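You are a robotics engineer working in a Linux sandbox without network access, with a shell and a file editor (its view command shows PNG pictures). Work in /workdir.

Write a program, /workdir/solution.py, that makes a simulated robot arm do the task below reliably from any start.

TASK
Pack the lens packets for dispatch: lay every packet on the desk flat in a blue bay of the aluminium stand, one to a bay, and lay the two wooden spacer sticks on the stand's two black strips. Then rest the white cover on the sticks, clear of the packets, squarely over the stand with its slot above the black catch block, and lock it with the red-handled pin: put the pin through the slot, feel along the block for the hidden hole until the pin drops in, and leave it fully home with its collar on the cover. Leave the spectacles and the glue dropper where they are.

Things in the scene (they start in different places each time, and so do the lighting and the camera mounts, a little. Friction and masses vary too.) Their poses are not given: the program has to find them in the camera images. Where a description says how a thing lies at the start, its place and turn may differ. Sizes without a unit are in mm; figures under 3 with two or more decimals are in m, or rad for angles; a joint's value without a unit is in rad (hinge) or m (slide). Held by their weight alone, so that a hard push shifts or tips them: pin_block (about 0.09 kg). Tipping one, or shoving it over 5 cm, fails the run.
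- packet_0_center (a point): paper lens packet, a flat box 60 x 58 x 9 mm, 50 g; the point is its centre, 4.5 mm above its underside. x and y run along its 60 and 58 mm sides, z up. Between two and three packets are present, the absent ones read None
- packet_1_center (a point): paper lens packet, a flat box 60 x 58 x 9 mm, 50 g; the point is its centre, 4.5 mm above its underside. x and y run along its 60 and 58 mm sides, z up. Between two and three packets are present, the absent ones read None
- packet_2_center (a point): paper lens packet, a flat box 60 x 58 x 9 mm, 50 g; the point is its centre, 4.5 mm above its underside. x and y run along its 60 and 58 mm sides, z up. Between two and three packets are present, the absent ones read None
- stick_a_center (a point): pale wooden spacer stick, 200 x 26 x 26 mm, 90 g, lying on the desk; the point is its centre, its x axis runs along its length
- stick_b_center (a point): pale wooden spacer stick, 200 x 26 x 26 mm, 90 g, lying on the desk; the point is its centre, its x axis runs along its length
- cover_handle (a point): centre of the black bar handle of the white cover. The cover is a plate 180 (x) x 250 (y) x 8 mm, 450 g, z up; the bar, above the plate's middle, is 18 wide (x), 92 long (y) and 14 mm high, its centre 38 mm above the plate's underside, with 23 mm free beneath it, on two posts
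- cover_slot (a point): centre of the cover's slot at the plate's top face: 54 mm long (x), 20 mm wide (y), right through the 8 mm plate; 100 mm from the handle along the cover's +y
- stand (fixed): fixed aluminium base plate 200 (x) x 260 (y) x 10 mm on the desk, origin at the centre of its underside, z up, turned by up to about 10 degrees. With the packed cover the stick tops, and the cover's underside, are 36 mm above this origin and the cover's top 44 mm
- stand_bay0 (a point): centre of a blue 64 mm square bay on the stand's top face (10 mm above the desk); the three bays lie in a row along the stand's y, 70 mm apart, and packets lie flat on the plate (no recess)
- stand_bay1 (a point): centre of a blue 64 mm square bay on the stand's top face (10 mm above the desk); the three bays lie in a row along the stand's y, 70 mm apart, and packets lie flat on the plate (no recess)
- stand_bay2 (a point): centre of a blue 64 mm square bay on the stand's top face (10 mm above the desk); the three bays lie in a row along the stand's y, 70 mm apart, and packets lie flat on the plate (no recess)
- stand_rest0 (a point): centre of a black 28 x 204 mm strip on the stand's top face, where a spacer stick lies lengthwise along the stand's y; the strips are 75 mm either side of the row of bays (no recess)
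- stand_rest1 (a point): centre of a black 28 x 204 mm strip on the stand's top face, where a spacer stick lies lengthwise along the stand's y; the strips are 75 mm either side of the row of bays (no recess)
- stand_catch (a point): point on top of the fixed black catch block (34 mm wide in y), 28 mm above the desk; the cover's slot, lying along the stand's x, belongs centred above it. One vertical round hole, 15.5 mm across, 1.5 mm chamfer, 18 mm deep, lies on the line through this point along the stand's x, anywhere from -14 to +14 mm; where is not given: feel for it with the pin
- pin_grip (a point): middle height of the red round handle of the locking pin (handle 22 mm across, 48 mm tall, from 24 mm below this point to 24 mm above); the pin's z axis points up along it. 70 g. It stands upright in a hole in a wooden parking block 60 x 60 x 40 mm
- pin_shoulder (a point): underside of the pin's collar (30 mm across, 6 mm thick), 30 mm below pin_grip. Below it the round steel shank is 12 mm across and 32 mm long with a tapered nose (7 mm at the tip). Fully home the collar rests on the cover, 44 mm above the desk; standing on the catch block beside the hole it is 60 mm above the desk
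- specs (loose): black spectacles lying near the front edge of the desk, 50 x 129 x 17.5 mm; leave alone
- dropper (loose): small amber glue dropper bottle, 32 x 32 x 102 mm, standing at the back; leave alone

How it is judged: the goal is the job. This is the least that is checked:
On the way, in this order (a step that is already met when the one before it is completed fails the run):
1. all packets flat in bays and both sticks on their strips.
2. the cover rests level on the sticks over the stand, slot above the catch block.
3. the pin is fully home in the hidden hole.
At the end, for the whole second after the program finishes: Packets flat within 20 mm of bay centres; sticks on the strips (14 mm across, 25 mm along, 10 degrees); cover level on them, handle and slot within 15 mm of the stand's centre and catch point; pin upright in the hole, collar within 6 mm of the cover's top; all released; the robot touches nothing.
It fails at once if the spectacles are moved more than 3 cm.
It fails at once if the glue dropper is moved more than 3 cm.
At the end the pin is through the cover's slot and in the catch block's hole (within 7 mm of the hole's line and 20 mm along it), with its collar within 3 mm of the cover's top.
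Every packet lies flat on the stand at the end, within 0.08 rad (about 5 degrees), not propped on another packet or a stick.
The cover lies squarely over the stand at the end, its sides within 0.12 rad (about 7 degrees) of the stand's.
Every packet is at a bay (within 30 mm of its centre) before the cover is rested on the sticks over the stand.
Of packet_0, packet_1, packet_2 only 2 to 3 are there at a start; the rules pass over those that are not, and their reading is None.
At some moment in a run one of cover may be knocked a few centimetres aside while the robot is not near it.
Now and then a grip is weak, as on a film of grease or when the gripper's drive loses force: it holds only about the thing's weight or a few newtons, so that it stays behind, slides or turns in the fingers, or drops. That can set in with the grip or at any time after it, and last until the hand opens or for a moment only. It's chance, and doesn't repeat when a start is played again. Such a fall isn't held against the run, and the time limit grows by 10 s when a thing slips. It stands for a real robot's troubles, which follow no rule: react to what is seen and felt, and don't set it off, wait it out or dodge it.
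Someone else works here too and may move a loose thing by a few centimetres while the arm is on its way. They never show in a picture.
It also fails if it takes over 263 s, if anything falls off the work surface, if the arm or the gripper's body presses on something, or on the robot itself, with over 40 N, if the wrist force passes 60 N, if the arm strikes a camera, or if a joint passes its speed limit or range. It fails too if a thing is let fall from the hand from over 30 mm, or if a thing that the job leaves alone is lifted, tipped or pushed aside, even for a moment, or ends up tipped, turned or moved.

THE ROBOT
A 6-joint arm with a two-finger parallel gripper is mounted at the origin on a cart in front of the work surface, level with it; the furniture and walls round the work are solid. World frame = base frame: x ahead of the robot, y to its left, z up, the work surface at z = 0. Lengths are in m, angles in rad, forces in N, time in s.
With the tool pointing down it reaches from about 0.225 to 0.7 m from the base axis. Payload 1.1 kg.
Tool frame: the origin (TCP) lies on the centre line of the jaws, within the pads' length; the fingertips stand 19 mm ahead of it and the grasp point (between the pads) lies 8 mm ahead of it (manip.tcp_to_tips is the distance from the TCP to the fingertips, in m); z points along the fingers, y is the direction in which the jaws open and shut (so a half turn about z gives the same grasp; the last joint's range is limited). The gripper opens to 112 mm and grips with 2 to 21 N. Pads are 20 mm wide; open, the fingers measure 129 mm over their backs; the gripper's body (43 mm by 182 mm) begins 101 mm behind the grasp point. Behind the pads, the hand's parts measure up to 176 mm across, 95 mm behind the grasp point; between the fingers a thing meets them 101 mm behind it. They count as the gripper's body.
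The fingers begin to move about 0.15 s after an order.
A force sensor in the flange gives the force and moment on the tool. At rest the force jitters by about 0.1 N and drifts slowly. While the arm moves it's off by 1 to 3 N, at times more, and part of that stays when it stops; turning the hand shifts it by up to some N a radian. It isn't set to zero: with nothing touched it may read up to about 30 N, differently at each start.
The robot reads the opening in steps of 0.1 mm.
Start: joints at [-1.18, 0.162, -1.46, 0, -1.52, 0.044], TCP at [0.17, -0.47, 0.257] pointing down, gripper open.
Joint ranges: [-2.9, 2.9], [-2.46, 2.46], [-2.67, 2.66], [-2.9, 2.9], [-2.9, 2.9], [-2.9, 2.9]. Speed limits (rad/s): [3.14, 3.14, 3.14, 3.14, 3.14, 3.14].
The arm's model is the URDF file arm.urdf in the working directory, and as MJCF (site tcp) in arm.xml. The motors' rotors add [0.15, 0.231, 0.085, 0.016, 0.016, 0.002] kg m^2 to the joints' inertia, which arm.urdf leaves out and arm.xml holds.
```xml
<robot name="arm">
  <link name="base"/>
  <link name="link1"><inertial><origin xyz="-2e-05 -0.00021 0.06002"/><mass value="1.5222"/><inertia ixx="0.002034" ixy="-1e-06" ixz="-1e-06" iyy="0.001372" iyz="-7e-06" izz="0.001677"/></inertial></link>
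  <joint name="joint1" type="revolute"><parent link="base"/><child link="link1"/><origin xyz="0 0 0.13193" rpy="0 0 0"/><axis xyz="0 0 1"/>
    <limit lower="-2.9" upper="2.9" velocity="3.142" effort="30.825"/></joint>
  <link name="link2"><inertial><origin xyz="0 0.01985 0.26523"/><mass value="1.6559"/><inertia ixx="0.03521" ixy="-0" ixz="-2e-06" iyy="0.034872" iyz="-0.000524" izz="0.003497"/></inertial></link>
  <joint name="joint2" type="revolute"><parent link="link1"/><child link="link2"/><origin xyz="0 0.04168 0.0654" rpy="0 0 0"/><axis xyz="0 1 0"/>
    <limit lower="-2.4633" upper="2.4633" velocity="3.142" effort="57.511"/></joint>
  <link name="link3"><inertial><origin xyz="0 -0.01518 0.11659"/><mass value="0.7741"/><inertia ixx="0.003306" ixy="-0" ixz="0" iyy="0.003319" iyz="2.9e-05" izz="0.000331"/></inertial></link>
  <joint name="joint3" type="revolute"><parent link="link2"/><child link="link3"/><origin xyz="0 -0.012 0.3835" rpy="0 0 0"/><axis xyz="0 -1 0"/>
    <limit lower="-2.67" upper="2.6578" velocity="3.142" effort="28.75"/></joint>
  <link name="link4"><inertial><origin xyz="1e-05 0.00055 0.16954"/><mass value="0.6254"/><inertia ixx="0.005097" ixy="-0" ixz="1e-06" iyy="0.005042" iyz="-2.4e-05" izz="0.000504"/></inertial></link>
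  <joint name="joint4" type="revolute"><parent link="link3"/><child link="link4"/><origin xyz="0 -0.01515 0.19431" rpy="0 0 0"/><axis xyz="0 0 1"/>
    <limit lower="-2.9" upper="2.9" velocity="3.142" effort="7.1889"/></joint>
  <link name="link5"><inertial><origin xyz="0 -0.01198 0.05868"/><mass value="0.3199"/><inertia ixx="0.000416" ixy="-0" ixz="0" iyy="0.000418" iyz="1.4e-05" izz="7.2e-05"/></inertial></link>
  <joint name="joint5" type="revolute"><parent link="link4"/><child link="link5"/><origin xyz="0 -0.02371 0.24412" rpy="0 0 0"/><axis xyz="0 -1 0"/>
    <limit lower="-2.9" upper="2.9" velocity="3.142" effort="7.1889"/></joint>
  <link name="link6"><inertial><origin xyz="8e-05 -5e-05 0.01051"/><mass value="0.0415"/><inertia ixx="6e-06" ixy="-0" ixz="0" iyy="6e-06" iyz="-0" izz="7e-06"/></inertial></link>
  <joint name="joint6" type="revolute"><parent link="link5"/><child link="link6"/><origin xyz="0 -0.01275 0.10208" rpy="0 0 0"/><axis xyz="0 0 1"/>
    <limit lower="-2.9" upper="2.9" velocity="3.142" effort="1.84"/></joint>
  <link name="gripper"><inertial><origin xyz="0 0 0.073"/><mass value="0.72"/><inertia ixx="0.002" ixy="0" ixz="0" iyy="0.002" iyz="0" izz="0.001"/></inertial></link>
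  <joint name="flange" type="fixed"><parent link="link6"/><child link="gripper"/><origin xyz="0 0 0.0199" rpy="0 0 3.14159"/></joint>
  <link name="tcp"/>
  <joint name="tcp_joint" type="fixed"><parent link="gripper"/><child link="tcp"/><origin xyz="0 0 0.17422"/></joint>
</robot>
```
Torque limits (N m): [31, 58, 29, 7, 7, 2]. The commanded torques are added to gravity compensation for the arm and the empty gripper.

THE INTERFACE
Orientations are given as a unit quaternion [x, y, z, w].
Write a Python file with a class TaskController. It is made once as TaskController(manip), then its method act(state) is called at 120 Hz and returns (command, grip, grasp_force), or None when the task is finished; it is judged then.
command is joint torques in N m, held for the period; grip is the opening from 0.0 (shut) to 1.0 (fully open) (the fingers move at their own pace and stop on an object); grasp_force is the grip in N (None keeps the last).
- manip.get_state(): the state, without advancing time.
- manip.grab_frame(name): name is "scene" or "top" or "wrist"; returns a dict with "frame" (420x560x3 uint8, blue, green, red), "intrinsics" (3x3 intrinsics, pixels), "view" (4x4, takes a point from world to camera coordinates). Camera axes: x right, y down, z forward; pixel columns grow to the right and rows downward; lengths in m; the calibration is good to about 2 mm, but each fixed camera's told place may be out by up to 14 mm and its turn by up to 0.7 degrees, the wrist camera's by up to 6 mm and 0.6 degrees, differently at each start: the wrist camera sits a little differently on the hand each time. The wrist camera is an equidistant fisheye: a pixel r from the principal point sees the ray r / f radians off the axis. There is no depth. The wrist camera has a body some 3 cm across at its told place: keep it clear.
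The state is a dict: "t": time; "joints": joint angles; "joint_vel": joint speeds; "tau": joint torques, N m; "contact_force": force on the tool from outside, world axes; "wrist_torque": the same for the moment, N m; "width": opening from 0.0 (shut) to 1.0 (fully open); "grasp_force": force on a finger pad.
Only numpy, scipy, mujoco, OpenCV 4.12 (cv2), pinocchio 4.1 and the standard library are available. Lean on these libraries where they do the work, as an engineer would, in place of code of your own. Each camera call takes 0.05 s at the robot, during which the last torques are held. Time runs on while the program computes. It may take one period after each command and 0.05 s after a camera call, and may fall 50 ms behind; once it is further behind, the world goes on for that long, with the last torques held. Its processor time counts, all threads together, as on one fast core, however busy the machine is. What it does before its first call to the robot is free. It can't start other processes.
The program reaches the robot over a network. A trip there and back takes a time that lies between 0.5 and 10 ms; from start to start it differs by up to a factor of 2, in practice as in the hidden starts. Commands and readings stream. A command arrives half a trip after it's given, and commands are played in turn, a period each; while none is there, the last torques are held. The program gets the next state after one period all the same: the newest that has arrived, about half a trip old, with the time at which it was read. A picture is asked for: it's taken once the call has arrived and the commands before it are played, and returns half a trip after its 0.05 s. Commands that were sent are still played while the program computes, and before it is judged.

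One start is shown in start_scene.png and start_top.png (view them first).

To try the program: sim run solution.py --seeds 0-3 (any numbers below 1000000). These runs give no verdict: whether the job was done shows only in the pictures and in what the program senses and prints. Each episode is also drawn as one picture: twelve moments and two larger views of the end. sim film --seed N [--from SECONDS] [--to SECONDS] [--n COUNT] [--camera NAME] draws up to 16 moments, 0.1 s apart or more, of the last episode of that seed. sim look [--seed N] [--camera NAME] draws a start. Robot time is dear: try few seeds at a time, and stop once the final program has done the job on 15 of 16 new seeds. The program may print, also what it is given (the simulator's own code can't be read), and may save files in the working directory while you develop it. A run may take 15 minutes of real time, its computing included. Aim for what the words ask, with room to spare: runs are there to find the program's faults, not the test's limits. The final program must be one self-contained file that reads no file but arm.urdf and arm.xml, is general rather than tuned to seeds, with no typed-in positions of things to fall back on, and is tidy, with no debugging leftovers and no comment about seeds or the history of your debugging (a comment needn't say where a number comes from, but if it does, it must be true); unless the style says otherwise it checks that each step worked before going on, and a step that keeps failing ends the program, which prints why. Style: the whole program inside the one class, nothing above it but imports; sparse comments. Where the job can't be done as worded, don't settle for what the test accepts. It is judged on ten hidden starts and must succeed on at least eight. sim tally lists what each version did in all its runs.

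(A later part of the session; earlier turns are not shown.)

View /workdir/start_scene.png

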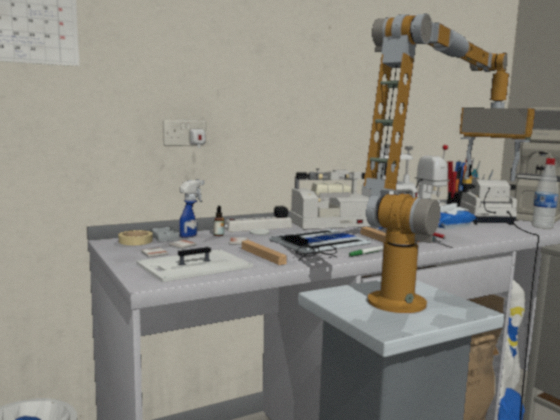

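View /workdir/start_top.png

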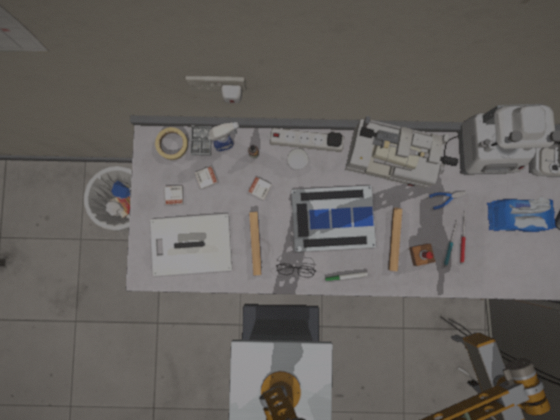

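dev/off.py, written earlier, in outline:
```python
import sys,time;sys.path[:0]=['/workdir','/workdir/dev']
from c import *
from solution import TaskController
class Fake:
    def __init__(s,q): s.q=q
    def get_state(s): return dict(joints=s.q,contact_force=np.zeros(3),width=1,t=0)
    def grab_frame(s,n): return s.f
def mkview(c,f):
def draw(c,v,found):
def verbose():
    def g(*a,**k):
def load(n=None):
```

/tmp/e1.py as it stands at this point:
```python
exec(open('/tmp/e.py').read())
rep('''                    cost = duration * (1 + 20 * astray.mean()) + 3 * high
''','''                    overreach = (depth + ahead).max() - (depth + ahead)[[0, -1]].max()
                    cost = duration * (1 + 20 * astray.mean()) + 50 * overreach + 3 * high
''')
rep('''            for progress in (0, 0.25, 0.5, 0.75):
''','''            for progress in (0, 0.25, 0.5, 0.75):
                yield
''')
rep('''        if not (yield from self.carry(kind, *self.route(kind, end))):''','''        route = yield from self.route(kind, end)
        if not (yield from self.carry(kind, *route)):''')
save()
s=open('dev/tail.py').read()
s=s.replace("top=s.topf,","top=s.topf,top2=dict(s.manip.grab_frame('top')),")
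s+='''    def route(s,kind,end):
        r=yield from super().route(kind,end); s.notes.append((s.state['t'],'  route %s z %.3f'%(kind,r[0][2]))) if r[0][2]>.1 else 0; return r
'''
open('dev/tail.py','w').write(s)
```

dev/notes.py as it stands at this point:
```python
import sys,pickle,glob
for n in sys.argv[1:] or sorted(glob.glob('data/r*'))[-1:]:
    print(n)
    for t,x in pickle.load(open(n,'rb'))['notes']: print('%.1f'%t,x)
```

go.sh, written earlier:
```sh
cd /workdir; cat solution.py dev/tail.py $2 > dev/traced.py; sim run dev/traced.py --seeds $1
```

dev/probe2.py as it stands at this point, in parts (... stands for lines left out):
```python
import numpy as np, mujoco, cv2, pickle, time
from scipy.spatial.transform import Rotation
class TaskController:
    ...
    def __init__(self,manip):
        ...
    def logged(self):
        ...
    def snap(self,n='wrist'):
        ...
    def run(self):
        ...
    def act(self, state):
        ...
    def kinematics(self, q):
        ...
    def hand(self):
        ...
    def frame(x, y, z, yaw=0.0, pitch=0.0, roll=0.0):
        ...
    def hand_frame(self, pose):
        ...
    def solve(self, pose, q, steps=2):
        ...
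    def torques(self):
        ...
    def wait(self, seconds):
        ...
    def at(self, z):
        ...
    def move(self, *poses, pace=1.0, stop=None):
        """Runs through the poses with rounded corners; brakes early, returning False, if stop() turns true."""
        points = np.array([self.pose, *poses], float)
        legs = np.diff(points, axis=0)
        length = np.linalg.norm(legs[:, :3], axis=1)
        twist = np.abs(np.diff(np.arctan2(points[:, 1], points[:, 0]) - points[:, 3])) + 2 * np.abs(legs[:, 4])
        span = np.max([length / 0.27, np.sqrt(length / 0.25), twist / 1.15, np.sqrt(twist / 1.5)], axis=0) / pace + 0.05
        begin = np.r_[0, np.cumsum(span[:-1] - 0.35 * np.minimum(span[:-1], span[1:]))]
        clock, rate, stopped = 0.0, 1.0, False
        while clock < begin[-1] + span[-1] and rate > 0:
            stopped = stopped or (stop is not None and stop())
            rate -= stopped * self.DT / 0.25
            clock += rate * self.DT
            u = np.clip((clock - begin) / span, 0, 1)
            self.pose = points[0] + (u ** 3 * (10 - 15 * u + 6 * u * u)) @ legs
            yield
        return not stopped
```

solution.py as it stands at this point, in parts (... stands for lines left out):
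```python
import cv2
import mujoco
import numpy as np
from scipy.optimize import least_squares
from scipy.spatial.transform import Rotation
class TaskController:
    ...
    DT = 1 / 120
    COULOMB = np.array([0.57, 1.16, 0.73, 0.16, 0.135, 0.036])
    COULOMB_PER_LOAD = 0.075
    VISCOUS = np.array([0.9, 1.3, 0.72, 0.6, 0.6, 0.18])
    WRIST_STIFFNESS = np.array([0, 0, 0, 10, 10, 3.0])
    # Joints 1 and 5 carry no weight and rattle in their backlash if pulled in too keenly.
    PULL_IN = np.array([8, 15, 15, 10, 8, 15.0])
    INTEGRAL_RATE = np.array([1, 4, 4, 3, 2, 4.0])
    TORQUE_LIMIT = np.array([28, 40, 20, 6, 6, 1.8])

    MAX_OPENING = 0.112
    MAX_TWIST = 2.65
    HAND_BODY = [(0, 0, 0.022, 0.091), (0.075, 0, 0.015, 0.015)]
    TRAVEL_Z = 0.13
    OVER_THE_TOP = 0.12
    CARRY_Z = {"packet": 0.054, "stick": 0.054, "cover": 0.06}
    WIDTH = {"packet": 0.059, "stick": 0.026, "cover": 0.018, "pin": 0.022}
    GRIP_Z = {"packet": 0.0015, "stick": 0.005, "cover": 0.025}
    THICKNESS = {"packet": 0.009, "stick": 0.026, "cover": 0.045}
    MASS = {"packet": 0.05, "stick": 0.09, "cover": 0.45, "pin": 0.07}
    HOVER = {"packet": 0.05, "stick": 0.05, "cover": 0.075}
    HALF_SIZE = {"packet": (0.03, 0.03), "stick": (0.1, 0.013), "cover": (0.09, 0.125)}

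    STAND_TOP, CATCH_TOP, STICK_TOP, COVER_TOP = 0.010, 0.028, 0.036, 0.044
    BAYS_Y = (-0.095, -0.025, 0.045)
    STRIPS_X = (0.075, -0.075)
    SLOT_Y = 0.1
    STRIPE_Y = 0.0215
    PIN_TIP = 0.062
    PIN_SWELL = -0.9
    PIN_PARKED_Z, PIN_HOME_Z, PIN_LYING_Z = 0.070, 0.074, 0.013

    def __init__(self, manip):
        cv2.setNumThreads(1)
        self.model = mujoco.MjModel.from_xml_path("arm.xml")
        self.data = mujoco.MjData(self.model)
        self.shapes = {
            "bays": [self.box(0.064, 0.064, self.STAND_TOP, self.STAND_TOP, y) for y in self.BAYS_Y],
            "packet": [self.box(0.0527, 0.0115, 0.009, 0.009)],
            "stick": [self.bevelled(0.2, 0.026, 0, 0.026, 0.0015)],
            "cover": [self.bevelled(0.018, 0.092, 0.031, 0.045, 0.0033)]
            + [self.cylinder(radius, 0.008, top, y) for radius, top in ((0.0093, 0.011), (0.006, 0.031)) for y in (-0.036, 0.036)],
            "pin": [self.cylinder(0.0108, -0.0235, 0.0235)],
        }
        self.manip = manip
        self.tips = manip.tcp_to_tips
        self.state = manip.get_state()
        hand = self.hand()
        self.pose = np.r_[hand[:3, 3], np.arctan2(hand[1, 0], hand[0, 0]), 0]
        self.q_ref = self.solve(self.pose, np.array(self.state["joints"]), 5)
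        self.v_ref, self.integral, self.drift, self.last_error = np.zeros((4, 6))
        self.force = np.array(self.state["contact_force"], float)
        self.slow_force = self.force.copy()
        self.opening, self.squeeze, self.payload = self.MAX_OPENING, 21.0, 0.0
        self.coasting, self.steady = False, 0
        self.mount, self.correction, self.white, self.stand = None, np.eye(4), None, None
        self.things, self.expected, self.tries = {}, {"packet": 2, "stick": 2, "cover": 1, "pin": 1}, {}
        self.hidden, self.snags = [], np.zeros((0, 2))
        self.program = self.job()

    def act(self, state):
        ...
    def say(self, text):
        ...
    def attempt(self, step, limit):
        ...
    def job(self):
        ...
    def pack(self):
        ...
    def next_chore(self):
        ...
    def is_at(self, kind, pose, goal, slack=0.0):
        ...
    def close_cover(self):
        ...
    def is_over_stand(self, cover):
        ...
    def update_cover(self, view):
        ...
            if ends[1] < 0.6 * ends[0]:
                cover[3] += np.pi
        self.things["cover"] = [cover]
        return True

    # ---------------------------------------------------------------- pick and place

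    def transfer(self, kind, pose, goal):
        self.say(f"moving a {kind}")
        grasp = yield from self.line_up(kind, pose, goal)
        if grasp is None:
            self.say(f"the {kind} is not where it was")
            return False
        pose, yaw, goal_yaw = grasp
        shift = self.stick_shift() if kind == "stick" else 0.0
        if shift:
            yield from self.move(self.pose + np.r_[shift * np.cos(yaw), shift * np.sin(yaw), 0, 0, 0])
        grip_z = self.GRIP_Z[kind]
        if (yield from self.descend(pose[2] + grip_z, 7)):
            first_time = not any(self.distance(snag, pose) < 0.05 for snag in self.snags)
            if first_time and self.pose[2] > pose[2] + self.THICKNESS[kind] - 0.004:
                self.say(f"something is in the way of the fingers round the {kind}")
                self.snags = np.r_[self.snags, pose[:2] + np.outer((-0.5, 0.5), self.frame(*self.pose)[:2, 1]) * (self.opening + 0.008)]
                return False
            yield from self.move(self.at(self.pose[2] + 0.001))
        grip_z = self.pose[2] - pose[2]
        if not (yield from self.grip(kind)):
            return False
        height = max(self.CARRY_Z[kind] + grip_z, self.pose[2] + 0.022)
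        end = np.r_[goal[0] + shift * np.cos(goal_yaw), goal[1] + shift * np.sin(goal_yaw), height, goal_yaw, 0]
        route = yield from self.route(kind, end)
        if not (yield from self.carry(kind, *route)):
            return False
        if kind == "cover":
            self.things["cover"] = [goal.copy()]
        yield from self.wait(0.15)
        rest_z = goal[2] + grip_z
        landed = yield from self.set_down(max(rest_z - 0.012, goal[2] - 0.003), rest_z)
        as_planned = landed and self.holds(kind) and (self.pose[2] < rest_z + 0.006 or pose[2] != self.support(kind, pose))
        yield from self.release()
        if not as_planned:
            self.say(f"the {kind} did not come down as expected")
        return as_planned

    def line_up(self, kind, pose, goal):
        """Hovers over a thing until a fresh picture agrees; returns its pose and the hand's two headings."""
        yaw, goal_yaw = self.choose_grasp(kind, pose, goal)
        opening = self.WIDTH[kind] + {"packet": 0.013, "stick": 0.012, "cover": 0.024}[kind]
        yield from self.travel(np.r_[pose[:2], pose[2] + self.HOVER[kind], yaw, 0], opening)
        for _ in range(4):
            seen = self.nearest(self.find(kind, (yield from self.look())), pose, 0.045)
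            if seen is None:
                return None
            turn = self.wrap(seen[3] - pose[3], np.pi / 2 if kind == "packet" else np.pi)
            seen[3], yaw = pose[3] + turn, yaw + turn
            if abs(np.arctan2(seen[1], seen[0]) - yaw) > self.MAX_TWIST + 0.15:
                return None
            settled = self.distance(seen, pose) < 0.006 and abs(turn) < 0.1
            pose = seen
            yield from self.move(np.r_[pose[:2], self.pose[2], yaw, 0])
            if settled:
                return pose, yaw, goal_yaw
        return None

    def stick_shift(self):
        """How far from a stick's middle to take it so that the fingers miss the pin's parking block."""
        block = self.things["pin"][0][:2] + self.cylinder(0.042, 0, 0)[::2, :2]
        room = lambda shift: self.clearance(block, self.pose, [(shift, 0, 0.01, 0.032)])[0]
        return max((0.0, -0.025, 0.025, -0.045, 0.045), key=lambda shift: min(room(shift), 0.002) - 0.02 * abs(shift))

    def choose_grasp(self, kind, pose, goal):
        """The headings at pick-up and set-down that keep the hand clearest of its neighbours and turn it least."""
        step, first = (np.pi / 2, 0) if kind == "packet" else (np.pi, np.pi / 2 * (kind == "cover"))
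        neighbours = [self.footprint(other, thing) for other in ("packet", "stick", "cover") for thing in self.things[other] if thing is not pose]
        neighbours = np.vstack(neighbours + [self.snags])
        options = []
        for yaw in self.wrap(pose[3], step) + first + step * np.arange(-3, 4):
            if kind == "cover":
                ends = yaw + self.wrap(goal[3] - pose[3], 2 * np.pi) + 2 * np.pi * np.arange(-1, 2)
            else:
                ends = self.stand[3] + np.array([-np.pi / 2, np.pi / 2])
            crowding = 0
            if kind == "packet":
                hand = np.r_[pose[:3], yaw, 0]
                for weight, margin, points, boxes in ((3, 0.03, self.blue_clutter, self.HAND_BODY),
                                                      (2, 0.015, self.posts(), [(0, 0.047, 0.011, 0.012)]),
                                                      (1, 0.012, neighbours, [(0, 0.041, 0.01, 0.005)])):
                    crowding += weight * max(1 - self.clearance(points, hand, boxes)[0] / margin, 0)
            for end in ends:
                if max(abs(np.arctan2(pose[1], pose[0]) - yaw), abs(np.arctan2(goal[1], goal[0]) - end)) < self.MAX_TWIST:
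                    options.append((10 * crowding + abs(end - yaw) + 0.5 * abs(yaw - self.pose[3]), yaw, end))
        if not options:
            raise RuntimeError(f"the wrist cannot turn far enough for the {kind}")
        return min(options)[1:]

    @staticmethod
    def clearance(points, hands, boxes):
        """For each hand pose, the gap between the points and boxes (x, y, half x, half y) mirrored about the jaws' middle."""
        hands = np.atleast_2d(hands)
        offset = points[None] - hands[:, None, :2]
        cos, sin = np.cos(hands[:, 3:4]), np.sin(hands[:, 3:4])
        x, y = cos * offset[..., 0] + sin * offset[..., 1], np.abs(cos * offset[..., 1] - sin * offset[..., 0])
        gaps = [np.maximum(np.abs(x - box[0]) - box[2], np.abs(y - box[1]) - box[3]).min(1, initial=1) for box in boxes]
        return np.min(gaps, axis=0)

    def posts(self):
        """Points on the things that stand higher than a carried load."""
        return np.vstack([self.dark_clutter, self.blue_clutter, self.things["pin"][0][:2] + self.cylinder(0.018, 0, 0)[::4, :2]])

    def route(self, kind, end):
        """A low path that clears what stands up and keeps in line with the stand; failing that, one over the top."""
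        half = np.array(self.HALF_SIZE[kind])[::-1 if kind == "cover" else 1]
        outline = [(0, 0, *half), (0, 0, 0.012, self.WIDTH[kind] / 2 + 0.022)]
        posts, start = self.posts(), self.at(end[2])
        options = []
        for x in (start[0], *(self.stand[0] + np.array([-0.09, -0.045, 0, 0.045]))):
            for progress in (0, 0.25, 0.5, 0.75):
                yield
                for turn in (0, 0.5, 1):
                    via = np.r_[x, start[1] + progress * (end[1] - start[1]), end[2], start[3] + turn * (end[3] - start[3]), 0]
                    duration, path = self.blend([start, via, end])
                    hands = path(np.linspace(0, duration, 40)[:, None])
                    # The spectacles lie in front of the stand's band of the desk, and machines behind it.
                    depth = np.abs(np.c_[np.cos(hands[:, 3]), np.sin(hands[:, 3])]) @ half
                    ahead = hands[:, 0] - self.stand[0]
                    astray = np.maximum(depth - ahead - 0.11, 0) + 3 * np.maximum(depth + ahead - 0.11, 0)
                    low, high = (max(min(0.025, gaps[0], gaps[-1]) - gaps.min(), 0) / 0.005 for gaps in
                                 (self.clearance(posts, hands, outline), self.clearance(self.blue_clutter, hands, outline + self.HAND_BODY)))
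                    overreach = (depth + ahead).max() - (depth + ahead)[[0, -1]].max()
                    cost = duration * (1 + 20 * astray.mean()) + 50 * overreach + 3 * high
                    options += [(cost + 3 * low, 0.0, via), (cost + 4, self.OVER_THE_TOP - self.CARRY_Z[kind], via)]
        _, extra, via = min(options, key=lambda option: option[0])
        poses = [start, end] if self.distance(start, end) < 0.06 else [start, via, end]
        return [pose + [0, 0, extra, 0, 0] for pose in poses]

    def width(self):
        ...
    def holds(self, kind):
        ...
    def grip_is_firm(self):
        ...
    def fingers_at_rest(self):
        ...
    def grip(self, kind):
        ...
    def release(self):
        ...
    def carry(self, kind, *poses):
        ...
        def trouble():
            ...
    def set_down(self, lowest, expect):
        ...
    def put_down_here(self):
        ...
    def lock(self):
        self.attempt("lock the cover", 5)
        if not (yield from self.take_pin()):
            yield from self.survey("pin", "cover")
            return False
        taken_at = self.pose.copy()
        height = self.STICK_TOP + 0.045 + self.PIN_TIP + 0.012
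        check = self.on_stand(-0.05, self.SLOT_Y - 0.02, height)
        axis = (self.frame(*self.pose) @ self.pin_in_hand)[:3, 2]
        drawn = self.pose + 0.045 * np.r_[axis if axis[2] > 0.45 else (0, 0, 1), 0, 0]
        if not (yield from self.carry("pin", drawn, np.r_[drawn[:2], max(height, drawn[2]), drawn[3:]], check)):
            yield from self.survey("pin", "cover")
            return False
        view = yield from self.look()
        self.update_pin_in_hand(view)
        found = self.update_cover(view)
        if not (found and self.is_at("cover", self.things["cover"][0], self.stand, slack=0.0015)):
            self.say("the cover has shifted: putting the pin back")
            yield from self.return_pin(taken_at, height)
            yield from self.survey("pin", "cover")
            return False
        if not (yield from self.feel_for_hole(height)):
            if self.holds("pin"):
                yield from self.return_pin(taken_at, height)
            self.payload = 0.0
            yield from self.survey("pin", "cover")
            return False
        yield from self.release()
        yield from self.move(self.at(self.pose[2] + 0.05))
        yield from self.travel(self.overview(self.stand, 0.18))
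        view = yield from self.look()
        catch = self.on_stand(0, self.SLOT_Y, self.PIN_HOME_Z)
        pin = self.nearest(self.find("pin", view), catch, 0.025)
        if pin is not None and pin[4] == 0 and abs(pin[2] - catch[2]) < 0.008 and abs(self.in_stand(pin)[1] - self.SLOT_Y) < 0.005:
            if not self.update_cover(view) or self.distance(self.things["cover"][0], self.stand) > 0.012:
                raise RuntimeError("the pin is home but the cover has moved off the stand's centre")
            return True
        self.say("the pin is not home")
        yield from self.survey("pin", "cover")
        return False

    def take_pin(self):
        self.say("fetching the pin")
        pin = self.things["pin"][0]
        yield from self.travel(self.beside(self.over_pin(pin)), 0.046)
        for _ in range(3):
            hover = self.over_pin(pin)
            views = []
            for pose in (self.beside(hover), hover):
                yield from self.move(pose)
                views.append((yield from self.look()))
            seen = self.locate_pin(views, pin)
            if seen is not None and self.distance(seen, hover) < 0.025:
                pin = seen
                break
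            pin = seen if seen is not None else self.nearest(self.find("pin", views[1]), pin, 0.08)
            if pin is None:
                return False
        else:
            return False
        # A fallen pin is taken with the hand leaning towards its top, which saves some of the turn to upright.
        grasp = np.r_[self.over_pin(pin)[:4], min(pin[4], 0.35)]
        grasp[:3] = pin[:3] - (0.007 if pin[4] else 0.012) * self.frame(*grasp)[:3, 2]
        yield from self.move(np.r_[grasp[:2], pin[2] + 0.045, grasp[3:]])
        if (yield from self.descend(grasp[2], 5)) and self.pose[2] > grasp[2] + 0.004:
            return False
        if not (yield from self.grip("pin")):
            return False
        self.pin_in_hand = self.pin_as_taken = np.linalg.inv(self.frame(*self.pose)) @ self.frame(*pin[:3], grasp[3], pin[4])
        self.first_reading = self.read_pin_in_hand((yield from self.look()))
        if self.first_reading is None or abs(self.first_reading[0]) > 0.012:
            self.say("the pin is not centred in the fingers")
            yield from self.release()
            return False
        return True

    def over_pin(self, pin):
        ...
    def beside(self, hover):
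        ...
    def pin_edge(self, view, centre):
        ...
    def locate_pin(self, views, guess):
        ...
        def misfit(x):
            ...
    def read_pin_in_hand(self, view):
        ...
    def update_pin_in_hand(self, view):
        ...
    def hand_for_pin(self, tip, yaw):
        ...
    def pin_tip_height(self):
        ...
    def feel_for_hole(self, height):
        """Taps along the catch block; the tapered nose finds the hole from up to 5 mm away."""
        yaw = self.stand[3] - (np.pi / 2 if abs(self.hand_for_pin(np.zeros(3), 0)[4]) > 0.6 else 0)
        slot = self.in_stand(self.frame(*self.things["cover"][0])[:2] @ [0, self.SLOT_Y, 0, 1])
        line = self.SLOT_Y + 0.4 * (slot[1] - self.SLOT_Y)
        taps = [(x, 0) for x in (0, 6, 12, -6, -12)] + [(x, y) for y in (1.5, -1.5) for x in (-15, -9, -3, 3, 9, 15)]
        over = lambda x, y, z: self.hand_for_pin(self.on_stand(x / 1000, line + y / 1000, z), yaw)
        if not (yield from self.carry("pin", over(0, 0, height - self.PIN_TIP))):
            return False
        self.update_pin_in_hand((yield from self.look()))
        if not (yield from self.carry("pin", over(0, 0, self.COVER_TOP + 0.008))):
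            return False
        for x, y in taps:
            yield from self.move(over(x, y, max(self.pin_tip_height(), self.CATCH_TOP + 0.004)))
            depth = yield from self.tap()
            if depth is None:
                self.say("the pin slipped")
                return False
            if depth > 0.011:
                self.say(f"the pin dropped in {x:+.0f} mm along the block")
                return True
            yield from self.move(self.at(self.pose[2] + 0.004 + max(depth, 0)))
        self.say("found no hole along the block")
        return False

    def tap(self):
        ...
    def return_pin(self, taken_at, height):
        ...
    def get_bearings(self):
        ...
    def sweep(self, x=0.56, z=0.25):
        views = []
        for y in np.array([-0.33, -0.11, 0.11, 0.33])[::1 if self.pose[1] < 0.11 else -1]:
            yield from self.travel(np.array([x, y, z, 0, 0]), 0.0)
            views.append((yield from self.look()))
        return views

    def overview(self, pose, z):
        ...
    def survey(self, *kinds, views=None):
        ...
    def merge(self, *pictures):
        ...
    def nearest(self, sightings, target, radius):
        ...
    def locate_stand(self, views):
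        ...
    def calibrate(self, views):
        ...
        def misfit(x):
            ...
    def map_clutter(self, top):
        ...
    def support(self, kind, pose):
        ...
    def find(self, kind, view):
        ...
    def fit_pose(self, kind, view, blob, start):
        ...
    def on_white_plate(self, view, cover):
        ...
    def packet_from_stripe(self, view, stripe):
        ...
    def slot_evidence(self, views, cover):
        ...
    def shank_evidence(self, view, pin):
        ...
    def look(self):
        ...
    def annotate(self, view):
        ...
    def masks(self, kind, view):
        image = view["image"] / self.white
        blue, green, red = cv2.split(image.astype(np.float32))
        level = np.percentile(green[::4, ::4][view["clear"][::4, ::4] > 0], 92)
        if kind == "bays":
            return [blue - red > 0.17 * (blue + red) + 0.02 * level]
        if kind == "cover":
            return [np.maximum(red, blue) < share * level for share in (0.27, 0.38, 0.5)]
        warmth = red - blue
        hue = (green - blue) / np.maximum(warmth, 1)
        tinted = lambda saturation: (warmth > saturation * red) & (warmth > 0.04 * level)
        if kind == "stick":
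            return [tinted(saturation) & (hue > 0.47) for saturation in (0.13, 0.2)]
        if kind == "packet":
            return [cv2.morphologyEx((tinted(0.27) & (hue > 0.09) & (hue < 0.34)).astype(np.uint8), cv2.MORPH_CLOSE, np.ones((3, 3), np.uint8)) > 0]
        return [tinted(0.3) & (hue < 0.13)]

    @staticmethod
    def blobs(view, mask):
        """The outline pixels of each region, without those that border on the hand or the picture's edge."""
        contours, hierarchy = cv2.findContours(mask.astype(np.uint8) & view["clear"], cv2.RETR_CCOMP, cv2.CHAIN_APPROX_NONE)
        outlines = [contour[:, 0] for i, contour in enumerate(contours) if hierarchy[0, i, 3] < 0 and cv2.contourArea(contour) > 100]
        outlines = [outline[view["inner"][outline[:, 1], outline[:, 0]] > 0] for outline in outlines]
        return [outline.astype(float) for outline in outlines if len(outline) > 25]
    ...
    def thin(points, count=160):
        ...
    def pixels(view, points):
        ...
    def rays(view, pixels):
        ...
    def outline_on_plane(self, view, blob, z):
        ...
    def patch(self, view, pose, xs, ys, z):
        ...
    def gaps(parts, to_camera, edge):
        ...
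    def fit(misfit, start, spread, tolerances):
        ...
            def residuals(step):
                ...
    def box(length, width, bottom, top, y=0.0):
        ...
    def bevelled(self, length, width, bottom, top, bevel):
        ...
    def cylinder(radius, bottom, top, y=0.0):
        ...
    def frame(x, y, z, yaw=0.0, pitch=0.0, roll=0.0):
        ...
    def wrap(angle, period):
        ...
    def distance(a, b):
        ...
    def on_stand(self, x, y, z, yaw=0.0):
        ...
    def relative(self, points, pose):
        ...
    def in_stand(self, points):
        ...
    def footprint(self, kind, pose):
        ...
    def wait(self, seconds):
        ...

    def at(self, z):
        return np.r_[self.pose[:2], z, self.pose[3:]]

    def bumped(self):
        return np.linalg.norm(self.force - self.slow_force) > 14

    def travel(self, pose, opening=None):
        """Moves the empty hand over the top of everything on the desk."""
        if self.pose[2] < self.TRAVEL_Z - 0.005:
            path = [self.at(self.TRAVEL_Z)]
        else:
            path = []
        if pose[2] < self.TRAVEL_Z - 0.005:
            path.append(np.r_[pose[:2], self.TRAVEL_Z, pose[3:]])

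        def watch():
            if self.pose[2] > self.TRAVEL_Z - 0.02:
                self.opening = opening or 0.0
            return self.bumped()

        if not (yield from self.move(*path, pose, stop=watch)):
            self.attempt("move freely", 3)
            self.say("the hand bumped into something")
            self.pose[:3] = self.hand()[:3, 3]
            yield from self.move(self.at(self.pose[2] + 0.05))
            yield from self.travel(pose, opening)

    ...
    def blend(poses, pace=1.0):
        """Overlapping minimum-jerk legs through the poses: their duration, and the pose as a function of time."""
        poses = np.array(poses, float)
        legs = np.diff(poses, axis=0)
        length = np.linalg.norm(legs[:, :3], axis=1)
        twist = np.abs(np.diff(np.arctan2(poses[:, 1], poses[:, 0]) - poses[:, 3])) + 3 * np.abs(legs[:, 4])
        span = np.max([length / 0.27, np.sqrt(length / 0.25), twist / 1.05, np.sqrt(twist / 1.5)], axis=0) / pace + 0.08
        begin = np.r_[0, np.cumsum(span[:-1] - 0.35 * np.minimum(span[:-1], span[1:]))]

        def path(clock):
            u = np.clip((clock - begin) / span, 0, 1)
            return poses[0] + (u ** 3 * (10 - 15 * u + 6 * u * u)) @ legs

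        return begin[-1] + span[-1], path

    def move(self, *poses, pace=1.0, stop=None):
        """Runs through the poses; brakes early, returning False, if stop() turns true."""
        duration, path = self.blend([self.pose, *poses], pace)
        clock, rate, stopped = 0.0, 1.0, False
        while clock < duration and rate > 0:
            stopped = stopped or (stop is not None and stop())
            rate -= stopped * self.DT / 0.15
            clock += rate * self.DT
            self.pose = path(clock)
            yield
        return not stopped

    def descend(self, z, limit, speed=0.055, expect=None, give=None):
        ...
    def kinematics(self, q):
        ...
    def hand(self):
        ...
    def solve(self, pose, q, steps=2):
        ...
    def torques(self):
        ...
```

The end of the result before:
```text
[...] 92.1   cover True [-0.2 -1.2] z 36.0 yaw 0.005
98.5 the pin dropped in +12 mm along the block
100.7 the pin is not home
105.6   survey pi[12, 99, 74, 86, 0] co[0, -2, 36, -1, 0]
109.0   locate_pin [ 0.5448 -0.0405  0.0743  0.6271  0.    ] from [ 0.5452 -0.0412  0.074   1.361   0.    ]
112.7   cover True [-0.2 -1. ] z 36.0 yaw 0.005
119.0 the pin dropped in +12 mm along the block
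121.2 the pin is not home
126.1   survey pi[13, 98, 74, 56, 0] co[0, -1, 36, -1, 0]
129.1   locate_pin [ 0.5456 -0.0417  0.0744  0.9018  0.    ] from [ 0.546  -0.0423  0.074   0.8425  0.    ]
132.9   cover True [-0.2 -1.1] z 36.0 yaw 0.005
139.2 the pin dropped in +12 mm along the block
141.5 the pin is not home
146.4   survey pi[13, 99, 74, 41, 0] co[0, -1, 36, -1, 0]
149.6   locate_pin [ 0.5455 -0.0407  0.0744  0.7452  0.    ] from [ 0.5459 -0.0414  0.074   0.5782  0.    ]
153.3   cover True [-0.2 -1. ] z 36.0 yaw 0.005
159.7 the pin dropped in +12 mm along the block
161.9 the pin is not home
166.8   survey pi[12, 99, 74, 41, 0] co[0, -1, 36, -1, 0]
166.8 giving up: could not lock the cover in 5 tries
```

```bash
cd /workdir; cat > /tmp/v.py <<'EOF'
import sys;sys.path.insert(0,'dev')
from off import *
c,V,D=load('data/r1799221953.21.pkl');c.things['cover']=[c.on_stand(0,0,.036)]
v=[v for v in V if 79<v['t']<80.1][0]
fp=c.fit_pose
def g(k,v,b,s):
    r=fp(k,v,b,s);print('   ',s[4].round(2),r);return r
c.fit_pose=g;print(c.find('pin',v),[c.outline_on_plane(v,b,.05) for b in c.blobs(v,c.masks('pin',v)[0])])
a=v['frame'].copy();b=a.copy();b[c.masks('pin',v)[0]]=(0,255,0)
c,V,D=load('data/r1799221834.67.pkl');L=D['log']
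try: next(c.survey('packet','stick','cover','pin',views=V[:4]))
except StopIteration: pass
c.map_clutter(D['top']);print(c.things['packet'],c.blue_clutter[c.blue_clutter[:,1]>0].round(3).tolist())
for r in L[(L[:,0]>23.6)&(L[:,0]<24.3)][::6]: print(r[0],r[19:27])
im=ortho(dict(D['top'],name='top'),(.68,.2),(.168,.224),.05,.0008);px=lambda p:(int((.424-p[1])/.0008),int((.848-p[0])/.0008))
for P,col in((c.blue_clutter,(255,255,0)),(c.dark_clutter,(0,0,255))):
    for p in P: cv2.circle(im,px(p),2,col)
h=L[np.searchsorted(L[:,0],24.2),19:24].astype(float)
for bx in c.HAND_BODY: cv2.polylines(im,[np.array([px(h[:2]+c.frame(*h)[:2,:2]@(np.array(bx[:2])+np.array(bx[2:])*s)) for s in((1,1),(1,-1),(-1,-1),(-1,1))])],True,(0,255,0))
cv2.imwrite('/tmp/a.png',np.vstack([np.hstack([a,b]),np.hstack([im[:420,:560],V[2]['frame']])]))
EOF
python /tmp/v.py; sim film --seed 117 --from 23.6 --to 24.3 --n 4 --camera scene
```

View /tmp/a.png

```text
    0.0 (np.float64(0.5139405050148986), array([ 0.5469, -0.0403,  0.074 , -1.1527,  0.    ]))
    1.57 (np.float64(0.30236606057761517), array([ 0.5462, -0.0425,  0.057 ,  1.417 ,  1.5708]))
    0.8 (np.float64(0.2017816263765302), array([ 0.5505, -0.0173,  0.074 ,  1.3918,  0.8   ]))
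    -0.8 (np.float64(0.3504442739668228), array([ 0.5497, -0.0241,  0.074 ,  1.3927, -0.8   ]))
[] [(array([ 0.549 , -0.0238]), 0.024843076705932617, 0.023061845779418947, np.float64(1.3905904689994313))]
[array([0.598 , 0.3842, 0.    , 6.232 , 0.    ]), array([0.6864, 0.1833, 0.    , 5.0675, 0.    ]), array([0.631 , 0.0669, 0.    , 2.1963, 0.    ])] [[0.637, 0.49], [0.637, 0.497], [0.644, 0.497], [0.756, 0.196], [0.756, 0.203], [0.756, 0.21], [0.763, 0.175], [0.763, 0.196], [0.763, 0.203], [0.763, 0.21], [0.763, 0.217], [0.763, 0.224], [0.77, 0.168], [0.77, 0.175], [0.77, 0.182], [0.77, 0.189], [0.77, 0.196], [0.77, 0.203], [0.77, 0.21], [0.77, 0.217], [0.77, 0.224], [0.777, 0.161], [0.777, 0.168], [0.777, 0.175], [0.777, 0.182], [0.777, 0.189], [0.777, 0.196], [0.777, 0.203], [0.777, 0.21], [0.777, 0.217], [0.777, 0.224], [0.784, 0.168], [0.784, 0.175], [0.784, 0.182], [0.791, 0.175], [0.791, 0.182]]
23.6083 [ 0.6836  0.1739  0.13   -1.224   0.     -8.3154  8.0743 -8.692 ]
23.6583 [ 0.6849  0.1783  0.1299 -1.2201  0.     -8.1313  7.3914 -8.4658]
23.7083 [ 0.6858  0.1811  0.1289 -1.2177  0.     -7.8255  7.5221 -7.6779]
23.7583 [ 0.6862  0.1826  0.1256 -1.2163  0.     -8.8554  7.4814 -7.7406]
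23.8083 [ 0.6864  0.1832  0.1196 -1.2158  0.     -7.5055  8.2316 -7.9848]
23.8583 [ 0.6864  0.1833  0.1111 -1.2157  0.     -7.9353  6.9582 -8.1593]
23.9083 [ 0.6864  0.1833  0.1006 -1.2157  0.     -8.5343  7.5401 -7.9682]
23.9583 [ 0.6864  0.1833  0.0892 -1.2157  0.     -8.7138  8.2713 -8.7131]
24.0083 [ 0.6864  0.1833  0.0778 -1.2157  0.     -7.7041  7.222  -8.6599]
24.0583 [ 0.6864  0.1833  0.0675 -1.2157  0.     -8.3908  7.7756 -9.4273]
24.1083 [ 0.6864  0.1833  0.0603 -1.2157  0.     -6.0452  6.7758 -3.9849]
24.1583 [  0.6864   0.1833   0.0568  -1.2157   0.     -11.753    6.8016   3.5496]
24.2083 [  0.6864   0.1833   0.0557  -1.2157   0.     -12.3646   6.9692   4.4733]
24.2583 [ 0.6904  0.1837  0.0663 -1.2157  0.     -8.7679  9.3004 -8.4478]
picture: /workdir/pics/part_1_117.png
```

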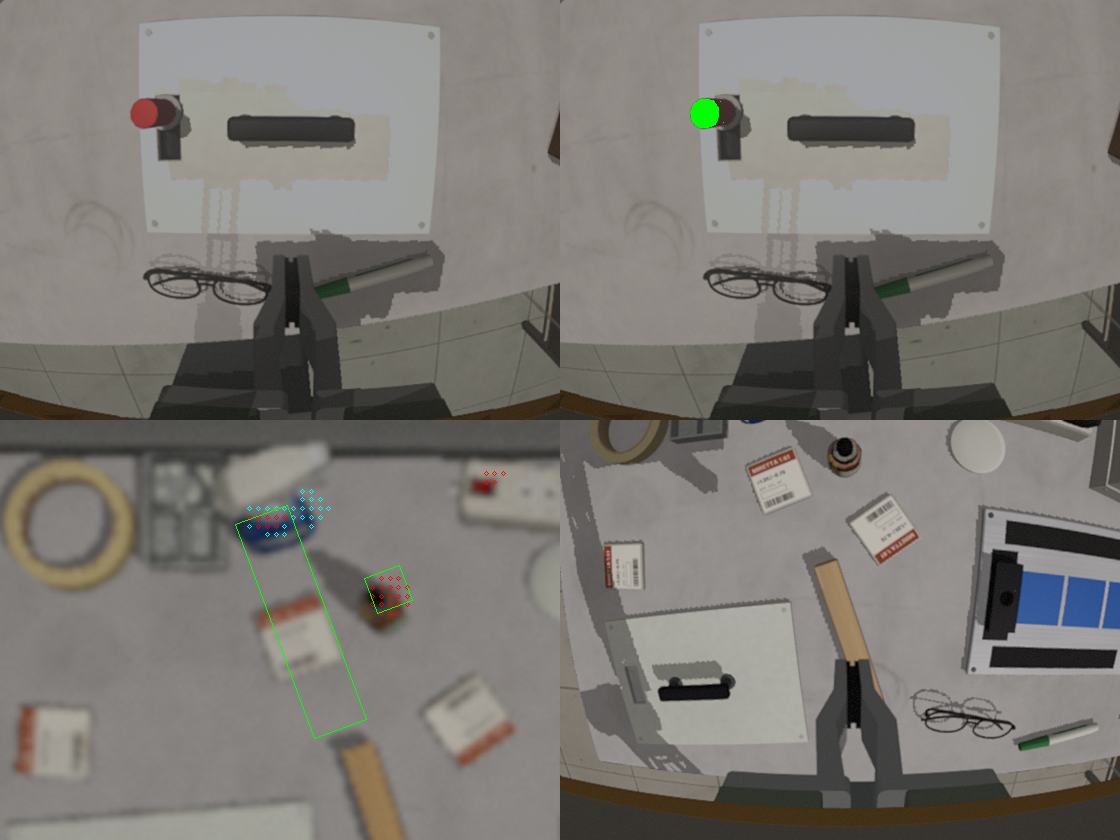

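```bash
cd /workdir; cat > /tmp/e1.py <<'EOF'
exec(open('/tmp/e.py').read())
between("    def transfer(","    def stick_shift",'''    def transfer(self, kind, pose, goal):
        self.say(f"moving a {kind}")
        yaw, lean, goal_yaw = self.choose_grasp(kind, pose, goal)
        pose = yield from self.line_up(kind, pose, yaw, lean)
        if pose is None:
            self.say(f"could not line up with the {kind}")
            return False
        shift = self.stick_shift() if kind == "stick" else 0.0
        if shift:
            yield from self.move(self.pose + np.r_[shift * self.frame(*self.pose)[:3, 0], 0, 0])
        grip_z = self.GRIP_Z[kind] - 0.01 * np.sin(lean)
        if (yield from self.descend(pose[2] + grip_z, 7)):
            missed = self.pose[2] - pose[2] - grip_z > self.THICKNESS[kind] - self.GRIP_Z[kind] - 0.004
            if missed and not any(self.distance(snag, pose) < 0.04 for snag in self.snags):
                self.say(f"something is in the way of the fingers round the {kind}")
                self.snags.append(self.pose.copy())
                return False
            yield from self.move(self.at(self.pose[2] + 0.001))
        grip_z = self.pose[2] - pose[2]
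        if not (yield from self.grip(kind)):
            return False
        height = max(self.CARRY_Z[kind] + grip_z, self.pose[2] + 0.022)
        end = np.r_[goal[0] + shift * np.cos(goal_yaw), goal[1] + shift * np.sin(goal_yaw), height, goal_yaw, lean]
        route = yield from self.route(kind, end)
        if not (yield from self.carry(kind, *route)):
            return False
        if kind == "cover":
            self.things["cover"] = [goal.copy()]
        yield from self.wait(0.15)
        rest_z = goal[2] + grip_z
        landed = yield from self.set_down(max(rest_z - 0.012, goal[2] - 0.003), rest_z)
        as_planned = landed and self.holds(kind) and (self.pose[2] < rest_z + 0.006 or pose[2] != self.support(kind, pose))
        yield from self.release()
        if not as_planned:
            self.say(f"the {kind} did not come down as expected")
        return as_planned

    def line_up(self, kind, pose, yaw, lean):
        """Hovers over a thing until a fresh picture agrees with the hand's pose; returns the thing's pose."""
        hover = np.r_[pose[:2], pose[2] + self.HOVER[kind], yaw, lean]
        if not (yield from self.travel(hover, self.WIDTH[kind] + self.JAW_ROOM[kind])):
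            self.snags.append(hover)
            return None
        for _ in range(4):
            seen = self.nearest(self.find(kind, (yield from self.look())), pose, 0.045)
            if seen is None:
                return None
            turn = self.wrap(seen[3] - pose[3], np.pi / 2 if kind == "packet" else np.pi)
            seen[3], yaw = pose[3] + turn, yaw + turn
            hover = np.r_[seen[:2], self.pose[2], yaw, lean]
            if self.twist(hover) > self.MAX_TWIST + 0.15 or (kind == "packet" and self.crowding(hover) > self.crowding(self.pose) + 0.5):
                return None
            settled = self.distance(seen, pose) < 0.006 and abs(turn) < 0.1
            pose = seen
            yield from self.move(hover)
            if settled:
                return pose
        return None

''')
between("    def choose_grasp","    @staticmethod\n    def clearance",'''    def choose_grasp(self, kind, pose, goal):
        """The hand's heading and lean at pick-up and its heading at set-down that leave most room and turn it least."""
        step, first = (np.pi / 2, 0) if kind == "packet" else (np.pi, np.pi / 2 * (kind == "cover"))
        neighbours = np.vstack([self.footprint(other, thing) for other in self.HALF_SIZE for thing in self.things[other] if thing is not pose])
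        options = []
        for yaw in self.wrap(pose[3], step) + first + step * np.arange(-3, 4):
            if kind == "cover":
                ends = yaw + self.wrap(goal[3] - pose[3], 2 * np.pi) + 2 * np.pi * np.arange(-1, 2)
            else:
                ends = self.stand[3] + np.array([-np.pi / 2, np.pi / 2])
            for lean in (0, self.LEAN) if kind == "packet" else (0,):
                hand = np.r_[pose[:3], yaw, lean]
                if self.twist(hand) > (1.7 if lean else self.MAX_TWIST):
                    continue
                cost = 8 * bool(lean) + 0.5 * abs(yaw - self.pose[3])
                if kind == "packet":
                    cost += 10 * (self.crowding(hand) + max(1 - self.clearance(neighbours, hand, [(0, 0.041, 0.01, 0.005)])[0] / 0.012, 0))
                    cost += sum(20 - 5 * (snag[4] != lean) for snag in self.snags
                                if self.distance(snag, pose) < 0.04 and abs(self.wrap(snag[3] - yaw, np.pi)) < 0.5)
                options += [(cost + abs(end - yaw), yaw, lean, end) for end in ends if self.twist(np.r_[goal[:3], end]) < self.MAX_TWIST]
        if not options:
            raise RuntimeError(f"the wrist cannot turn far enough for the {kind}")
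        return min(options)[1:]

    def crowding(self, hand):
        """How near the hand round a packet comes to the spray bottle, the dropper and the pin."""
        fingers = [(0.05 * hand[4], 0.047, 0.011 - 0.05 * hand[4], 0.012)] + ([(-0.045, 0, 0.01, 0.088)] if hand[4] else [])
        return (4 * max(1 - self.clearance(self.blue_clutter, hand, self.hand_body(hand[4]))[0] / 0.03, 0)
                + 2 * max(1 - self.clearance(self.posts(), hand, fingers)[0] / 0.015, 0))

    @staticmethod
    def hand_body(lean):
        """The gripper's body and the camera, seen from above."""
        return [(0.14 * lean, 0, 0.022 - 0.035 * lean, 0.091), (0.075 + 0.18 * lean, 0, 0.015, 0.015)]

    @staticmethod
    def twist(hand):
        return abs(np.arctan2(hand[1], hand[0]) - hand[3])

''')
rep("    HAND_BODY = [(0, 0, 0.022, 0.091), (0.075, 0, 0.015, 0.015)]\n","    LEAN = -0.3\n")
rep("outline + self.HAND_BODY","outline + self.hand_body(end[4])")
rep("turn * (end[3] - start[3]), 0]","turn * (end[3] - start[3]), end[4]]")
rep('''    HALF_SIZE =''','''    JAW_ROOM = {"packet": 0.013, "stick": 0.012, "cover": 0.024, "pin": 0.024}
    HALF_SIZE =''')
rep("self.over_pin(pin)), 0.046)",'self.over_pin(pin)), self.WIDTH["pin"] + self.JAW_ROOM["pin"])')
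rep("self.hidden, self.snags = [], np.zeros((0, 2))","self.hidden, self.snags = [], []")
between("        if self.pose[2] < self.TRAVEL_Z - 0.005:","    @staticmethod\n    def blend",'''        path = [np.r_[end[:2], self.TRAVEL_Z, end[3:]] for end in (self.pose, pose) if end[2] < self.TRAVEL_Z - 0.005]

        def watch():
            if self.pose[2] > self.TRAVEL_Z - 0.02:
                self.opening = opening
            return self.bumped()

        if (yield from self.move(*path, pose, stop=watch)):
            return True
        self.say("the hand bumped into something")
        yield from self.move(self.at(self.pose[2] + 0.06))
        self.attempt("move freely", 3)
        return False

''')
rep("def travel(self, pose, opening=None):","def travel(self, pose, opening=0.0):")
rep("np.array([x, y, z, 0, 0]), 0.0)","np.array([x, y, z, 0, 0]))")
rep('''        duration, path = self.blend([self.pose, *poses], pace)
''','''        duration, path = self.blend([self.pose, *poses], pace)
        if duration > 0.5 and any(abs(pose[4]) > 0.1 for pose in (self.pose, *poses)):
            # A leaning hand can pass near the wrist's singularity, where the joints must turn much faster than it does.
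            joints = [self.q_ref]
            for sample in path(np.linspace(0, duration, 31)[1:, None]):
                joints.append(self.solve(sample, joints[-1]))
            fastest = np.abs(np.diff(joints, axis=0)).max() * 30 / duration
            duration, path = self.blend([self.pose, *poses], pace * np.clip(1.7 / fastest, 0.25, 1))
''')
rep("+ 3 * np.abs(legs[:, 4])","+ 2 * np.abs(legs[:, 4])")
rep("[4]) > 0.6 else 0)","[4]) > 0.25 else 0)")
rep('''        grasp = np.r_[self.over_pin(pin)[:4], min(pin[4], 0.35)]
''','''        grasp = self.over_pin(pin)
        grasp[4] = min(pin[4], 0.35 if self.twist(grasp) < 1.9 else 0.15)
''')
between("        yield from self.move(self.at(self.pose[2] + 0.05))\n        yield from self.travel(self.overview",'''        self.say("the pin is not home")''','''        pin = self.on_stand(self.in_stand(self.pose)[0], self.SLOT_Y, self.PIN_HOME_Z)
        yield from self.move(self.at(self.pose[2] + 0.05))
        views = []
        for pose, opening in ((self.over_pin(pin), 0.05), (self.overview(self.stand, 0.18), 0.0)):
            yield from self.travel(pose, opening)
            views.append((yield from self.look()))
        seen = self.locate_pin(views, pin)
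        if seen is not None and seen[4] == 0 and abs(seen[2] - pin[2]) < 0.005 and self.distance(seen, pin) < 0.008:
            if not self.update_cover(views[1]) or self.distance(self.things["cover"][0], self.stand) > 0.012:
                raise RuntimeError("the pin is home but the cover has moved off the stand's centre")
            return True
''')
rep("return [tinted(0.3) & (hue < 0.13)]","return [tinted(0.16) & (hue < 0.13)]")
rep("PIN_SWELL = -0.9","PIN_SWELL = -0.7")
save()
EOF
python /tmp/e1.py; cat > /tmp/v.py <<'EOF'
import sys;sys.path.insert(0,'dev')
from off import *
for n in sorted(glob.glob('data/r*'))[-15:]:
    c,V,D=load(n)
    try: next(c.survey('packet','stick','cover','pin',views=V[:4]))
    except StopIteration: pass
    c.map_clutter(D['top']);p0=c.things['pin'][0]
    print(n[-9:],[np.round(c.choose_grasp('packet',p,c.on_stand(0,0,0)),2).tolist() for p in c.things['packet']],end=' ')
    S=[[round(float(s+.6*c.distance(p,v['eye'])),2) for s,p in c.find('pin',v)] for v in V[:2]]
    c.things['cover']=[c.on_stand(0,0,.036)]
    A=[i for i,f in enumerate(D['F']) if abs(f['pose'][2]-.125)<.001 and c.distance(f['pose'],p0)<.01]
    r=c.locate_pin(V[A[0]-1:A[0]+1],p0) if A else None
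    print(S,[round(float(s),2) for s,p in c.find('pin',V[-1])],None if r is None else ((r-p0)[:3]*1e3).round(1))
EOF
python /tmp/v.py;  sh dev/go.sh 100,117 | grep -v '^    \[\|drawn\|printed'; python dev/notes.py $(ls data/r* | tail -2) | grep -v 'descend to\|grip .* 21.0\|reading\|in hand\|fetching\|is seated'
```

```text
89.90.pkl [[1.35, 0.0, 1.71], [2.83, 0.0, 1.71], [-2.37, 0.0, -1.44]] [[0.89], [0.61]] [0.88] None
79.34.pkl [[0.31, 0.0, 1.45], [1.22, 0.0, 1.45], [2.6, 0.0, 1.45]] [[0.86], []] [0.9] [-0.2  0.3  0. ]
84.79.pkl [[0.18, 0.0, 1.45], [2.22, 0.0, 1.45], [0.88, 0.0, 1.45]] [[0.87], [0.56]] [0.88] [ 0.  -0.2  0. ]
00.64.pkl [[-1.85, 0.0, -1.55], [-1.32, 0.0, -1.55], [0.52, -0.3, 1.6]] [[0.86], []] [0.85] [-0.2  0.   0. ]
06.99.pkl [[-1.46, 0.0, -1.47], [0.4, -0.3, 1.68]] [[0.86], []] [0.89] [-0.   0.2  0. ]
24.49.pkl [[1.28, 0.0, 1.56], [2.63, 0.0, 1.56]] [[0.87], []] [0.88] [0.  0.2 0. ]
44.78.pkl [[0.7, 0.0, 1.5], [0.78, 0.0, 1.5]] [[], [0.87]] [0.89] [4.  5.6 0. ]
57.74.pkl [[-1.29, 0.0, -1.67], [-2.0, 0.0, -1.67], [-1.07, 0.0, -1.67]] [[0.87], [0.63]] [0.88] [ 0. -0.  0.]
59.70.pkl [[1.21, 0.0, 1.43], [-1.37, 0.0, -1.71]] [[0.9], []] [0.88] [0.1 0.1 0. ]
84.55.pkl [[2.09, 0.0, 1.53], [0.88, 0.0, 1.53], [-0.91, 0.0, -1.61]] [[0.92], [0.69]] [0.89] [-0. -0.  0.]
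90.32.pkl [[1.44, 0.0, 1.47], [-1.23, 0.0, -1.67], [-0.95, -0.3, -1.67]] [[0.9], [0.9]] [0.88] [-0.4 -0.2  0. ]
30.27.pkl [[0.7, 0.0, 1.5], [0.77, 0.0, 1.5]] [[], [0.86]] [0.88] [-0.1  0.3  0. ]
34.67.pkl [[-1.62, 0.0, -1.61], [0.36, -0.3, 1.53], [0.63, 0.0, 1.53]] [[0.83], [0.81]] [] None
18.09.pkl [[0.33, 0.0, 1.49], [-1.03, 0.0, -1.66]] [[0.87], [0.66]] [0.88] [0.  0.2 0. ]
53.21.pkl [[1.28, 0.0, 1.43], [1.38, 0.0, 1.43]] [[0.89], []] [] [-0.5 -0.4  0. ]
seed 100: ran (93.38 s, 3.34 s of it while the program computed)
  peaks (forces smoothed over 0.04 s; joint_speed as a share of its limit): {'wrist_N': 6.05, 'joint_speed': 0.63}; upsets: ['cover knocked at 18.1 s']
    data/r1799222273.72.pkl
seed 117: ran (92.7 s, 2.74 s of it while the program computed)
  peaks (forces smoothed over 0.04 s; joint_speed as a share of its limit): {'wrist_N': 5.66, 'joint_speed': 0.63}; upsets: ['packet_0 was moved 29 mm at 3.5 s', 'cover knocked at 35.6 s']
    data/r1799222272.90.pkl
2 run
data/r1799222272.90.pkl
12.4   survey pa[18, 557, 0, 0, 0] pa[115, 360, 0, -67, 0] pa[64, 241, 0, 128, 0] st[-67, 269, 0, 21, 0] st[-88, -188, 0, 177, 0] co[-126, 455, 0, 7, 0] pi[-160, -256, 70, 18, 0]
12.4 found 3 packets, both sticks, the cover and the pin
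12.4 moving a packet
21.6 moving a packet
31.0 moving a packet
43.4 moving a stick
52.2 moving a stick
66.5   survey pa[0, 45, 10, 0, 0] pa[0, -96, 10, 179, 0] pa[0, -25, 10, -1, 0] st[75, 3, 10, 90, 0] st[-74, -1, 10, 90, 0] co[-110, 417, 0, 7, 0]
66.5 3 packets and both sticks are in place
66.5 moving a cover
77.9   cover True [0.1 0.8] z 36.0 yaw -0.003
80.3   locate_pin [ 0.3855 -0.4207  0.07    0.9731  0.    ] from [ 0.3866 -0.4204  0.07    0.2774  0.    ]
84.8   cover True [0.2 1.4] z 36.0 yaw -0.003
88.6 the pin dropped in +0 mm along the block
91.2   locate_pin [ 0.5615 -0.0711  0.0733 -0.3358  0.    ] from [ 0.5609 -0.0716  0.074  -0.0419  0.    ]
91.2   cover True [0.1 0.7] z 36.0 yaw -0.004
91.2 done: packed, covered and locked
data/r1799222273.72.pkl
12.4   survey pa[102, 330, 0, 81, 0] pa[-14, 202, 0, -93, 0] st[-127, 263, 0, 15, 0] st[-9, -226, 0, 11, 0] co[-64, 475, 0, -154, 0] pi[5, -322, 70, 46, 0]
12.4 found 2 packets, both sticks, the cover and the pin
12.4 moving a packet
21.8 moving a packet
30.4 moving a stick
37.9 moving a stick
42.3 the stick is held too weakly to lift
49.4   survey pa[0, -96, 10, -90, 0] pa[0, -25, 10, 90, 0] st[75, 0, 10, 90, 0] st[-127, 264, 0, 15, 0]
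49.4 moving a stick
63.3   survey pa[0, -95, 10, -90, 0] pa[0, -25, 10, 90, 0] st[75, 0, 10, 90, 0] st[-75, 1, 10, 90, 0] co[-30, 483, 0, -154, 0]
63.3 2 packets and both sticks are in place
63.3 moving a cover
75.5   cover True [-0.3  1.2] z 36.0 yaw -0.005
78.0   locate_pin [ 0.4806 -0.4582  0.07    1.4519  0.    ] from [ 0.4812 -0.4578  0.07    0.6613  0.    ]
82.7   cover True [-0.3  1.8] z 36.0 yaw -0.000
89.1 the pin dropped in +12 mm along the block
91.8   locate_pin [ 0.5472 -0.0391  0.0748 -1.4543  0.    ] from [ 0.5456 -0.0403  0.074  -0.1371  0.    ]
91.8   cover True [-0.3  1.2] z 36.0 yaw -0.004
91.8 done: packed, covered and locked
```

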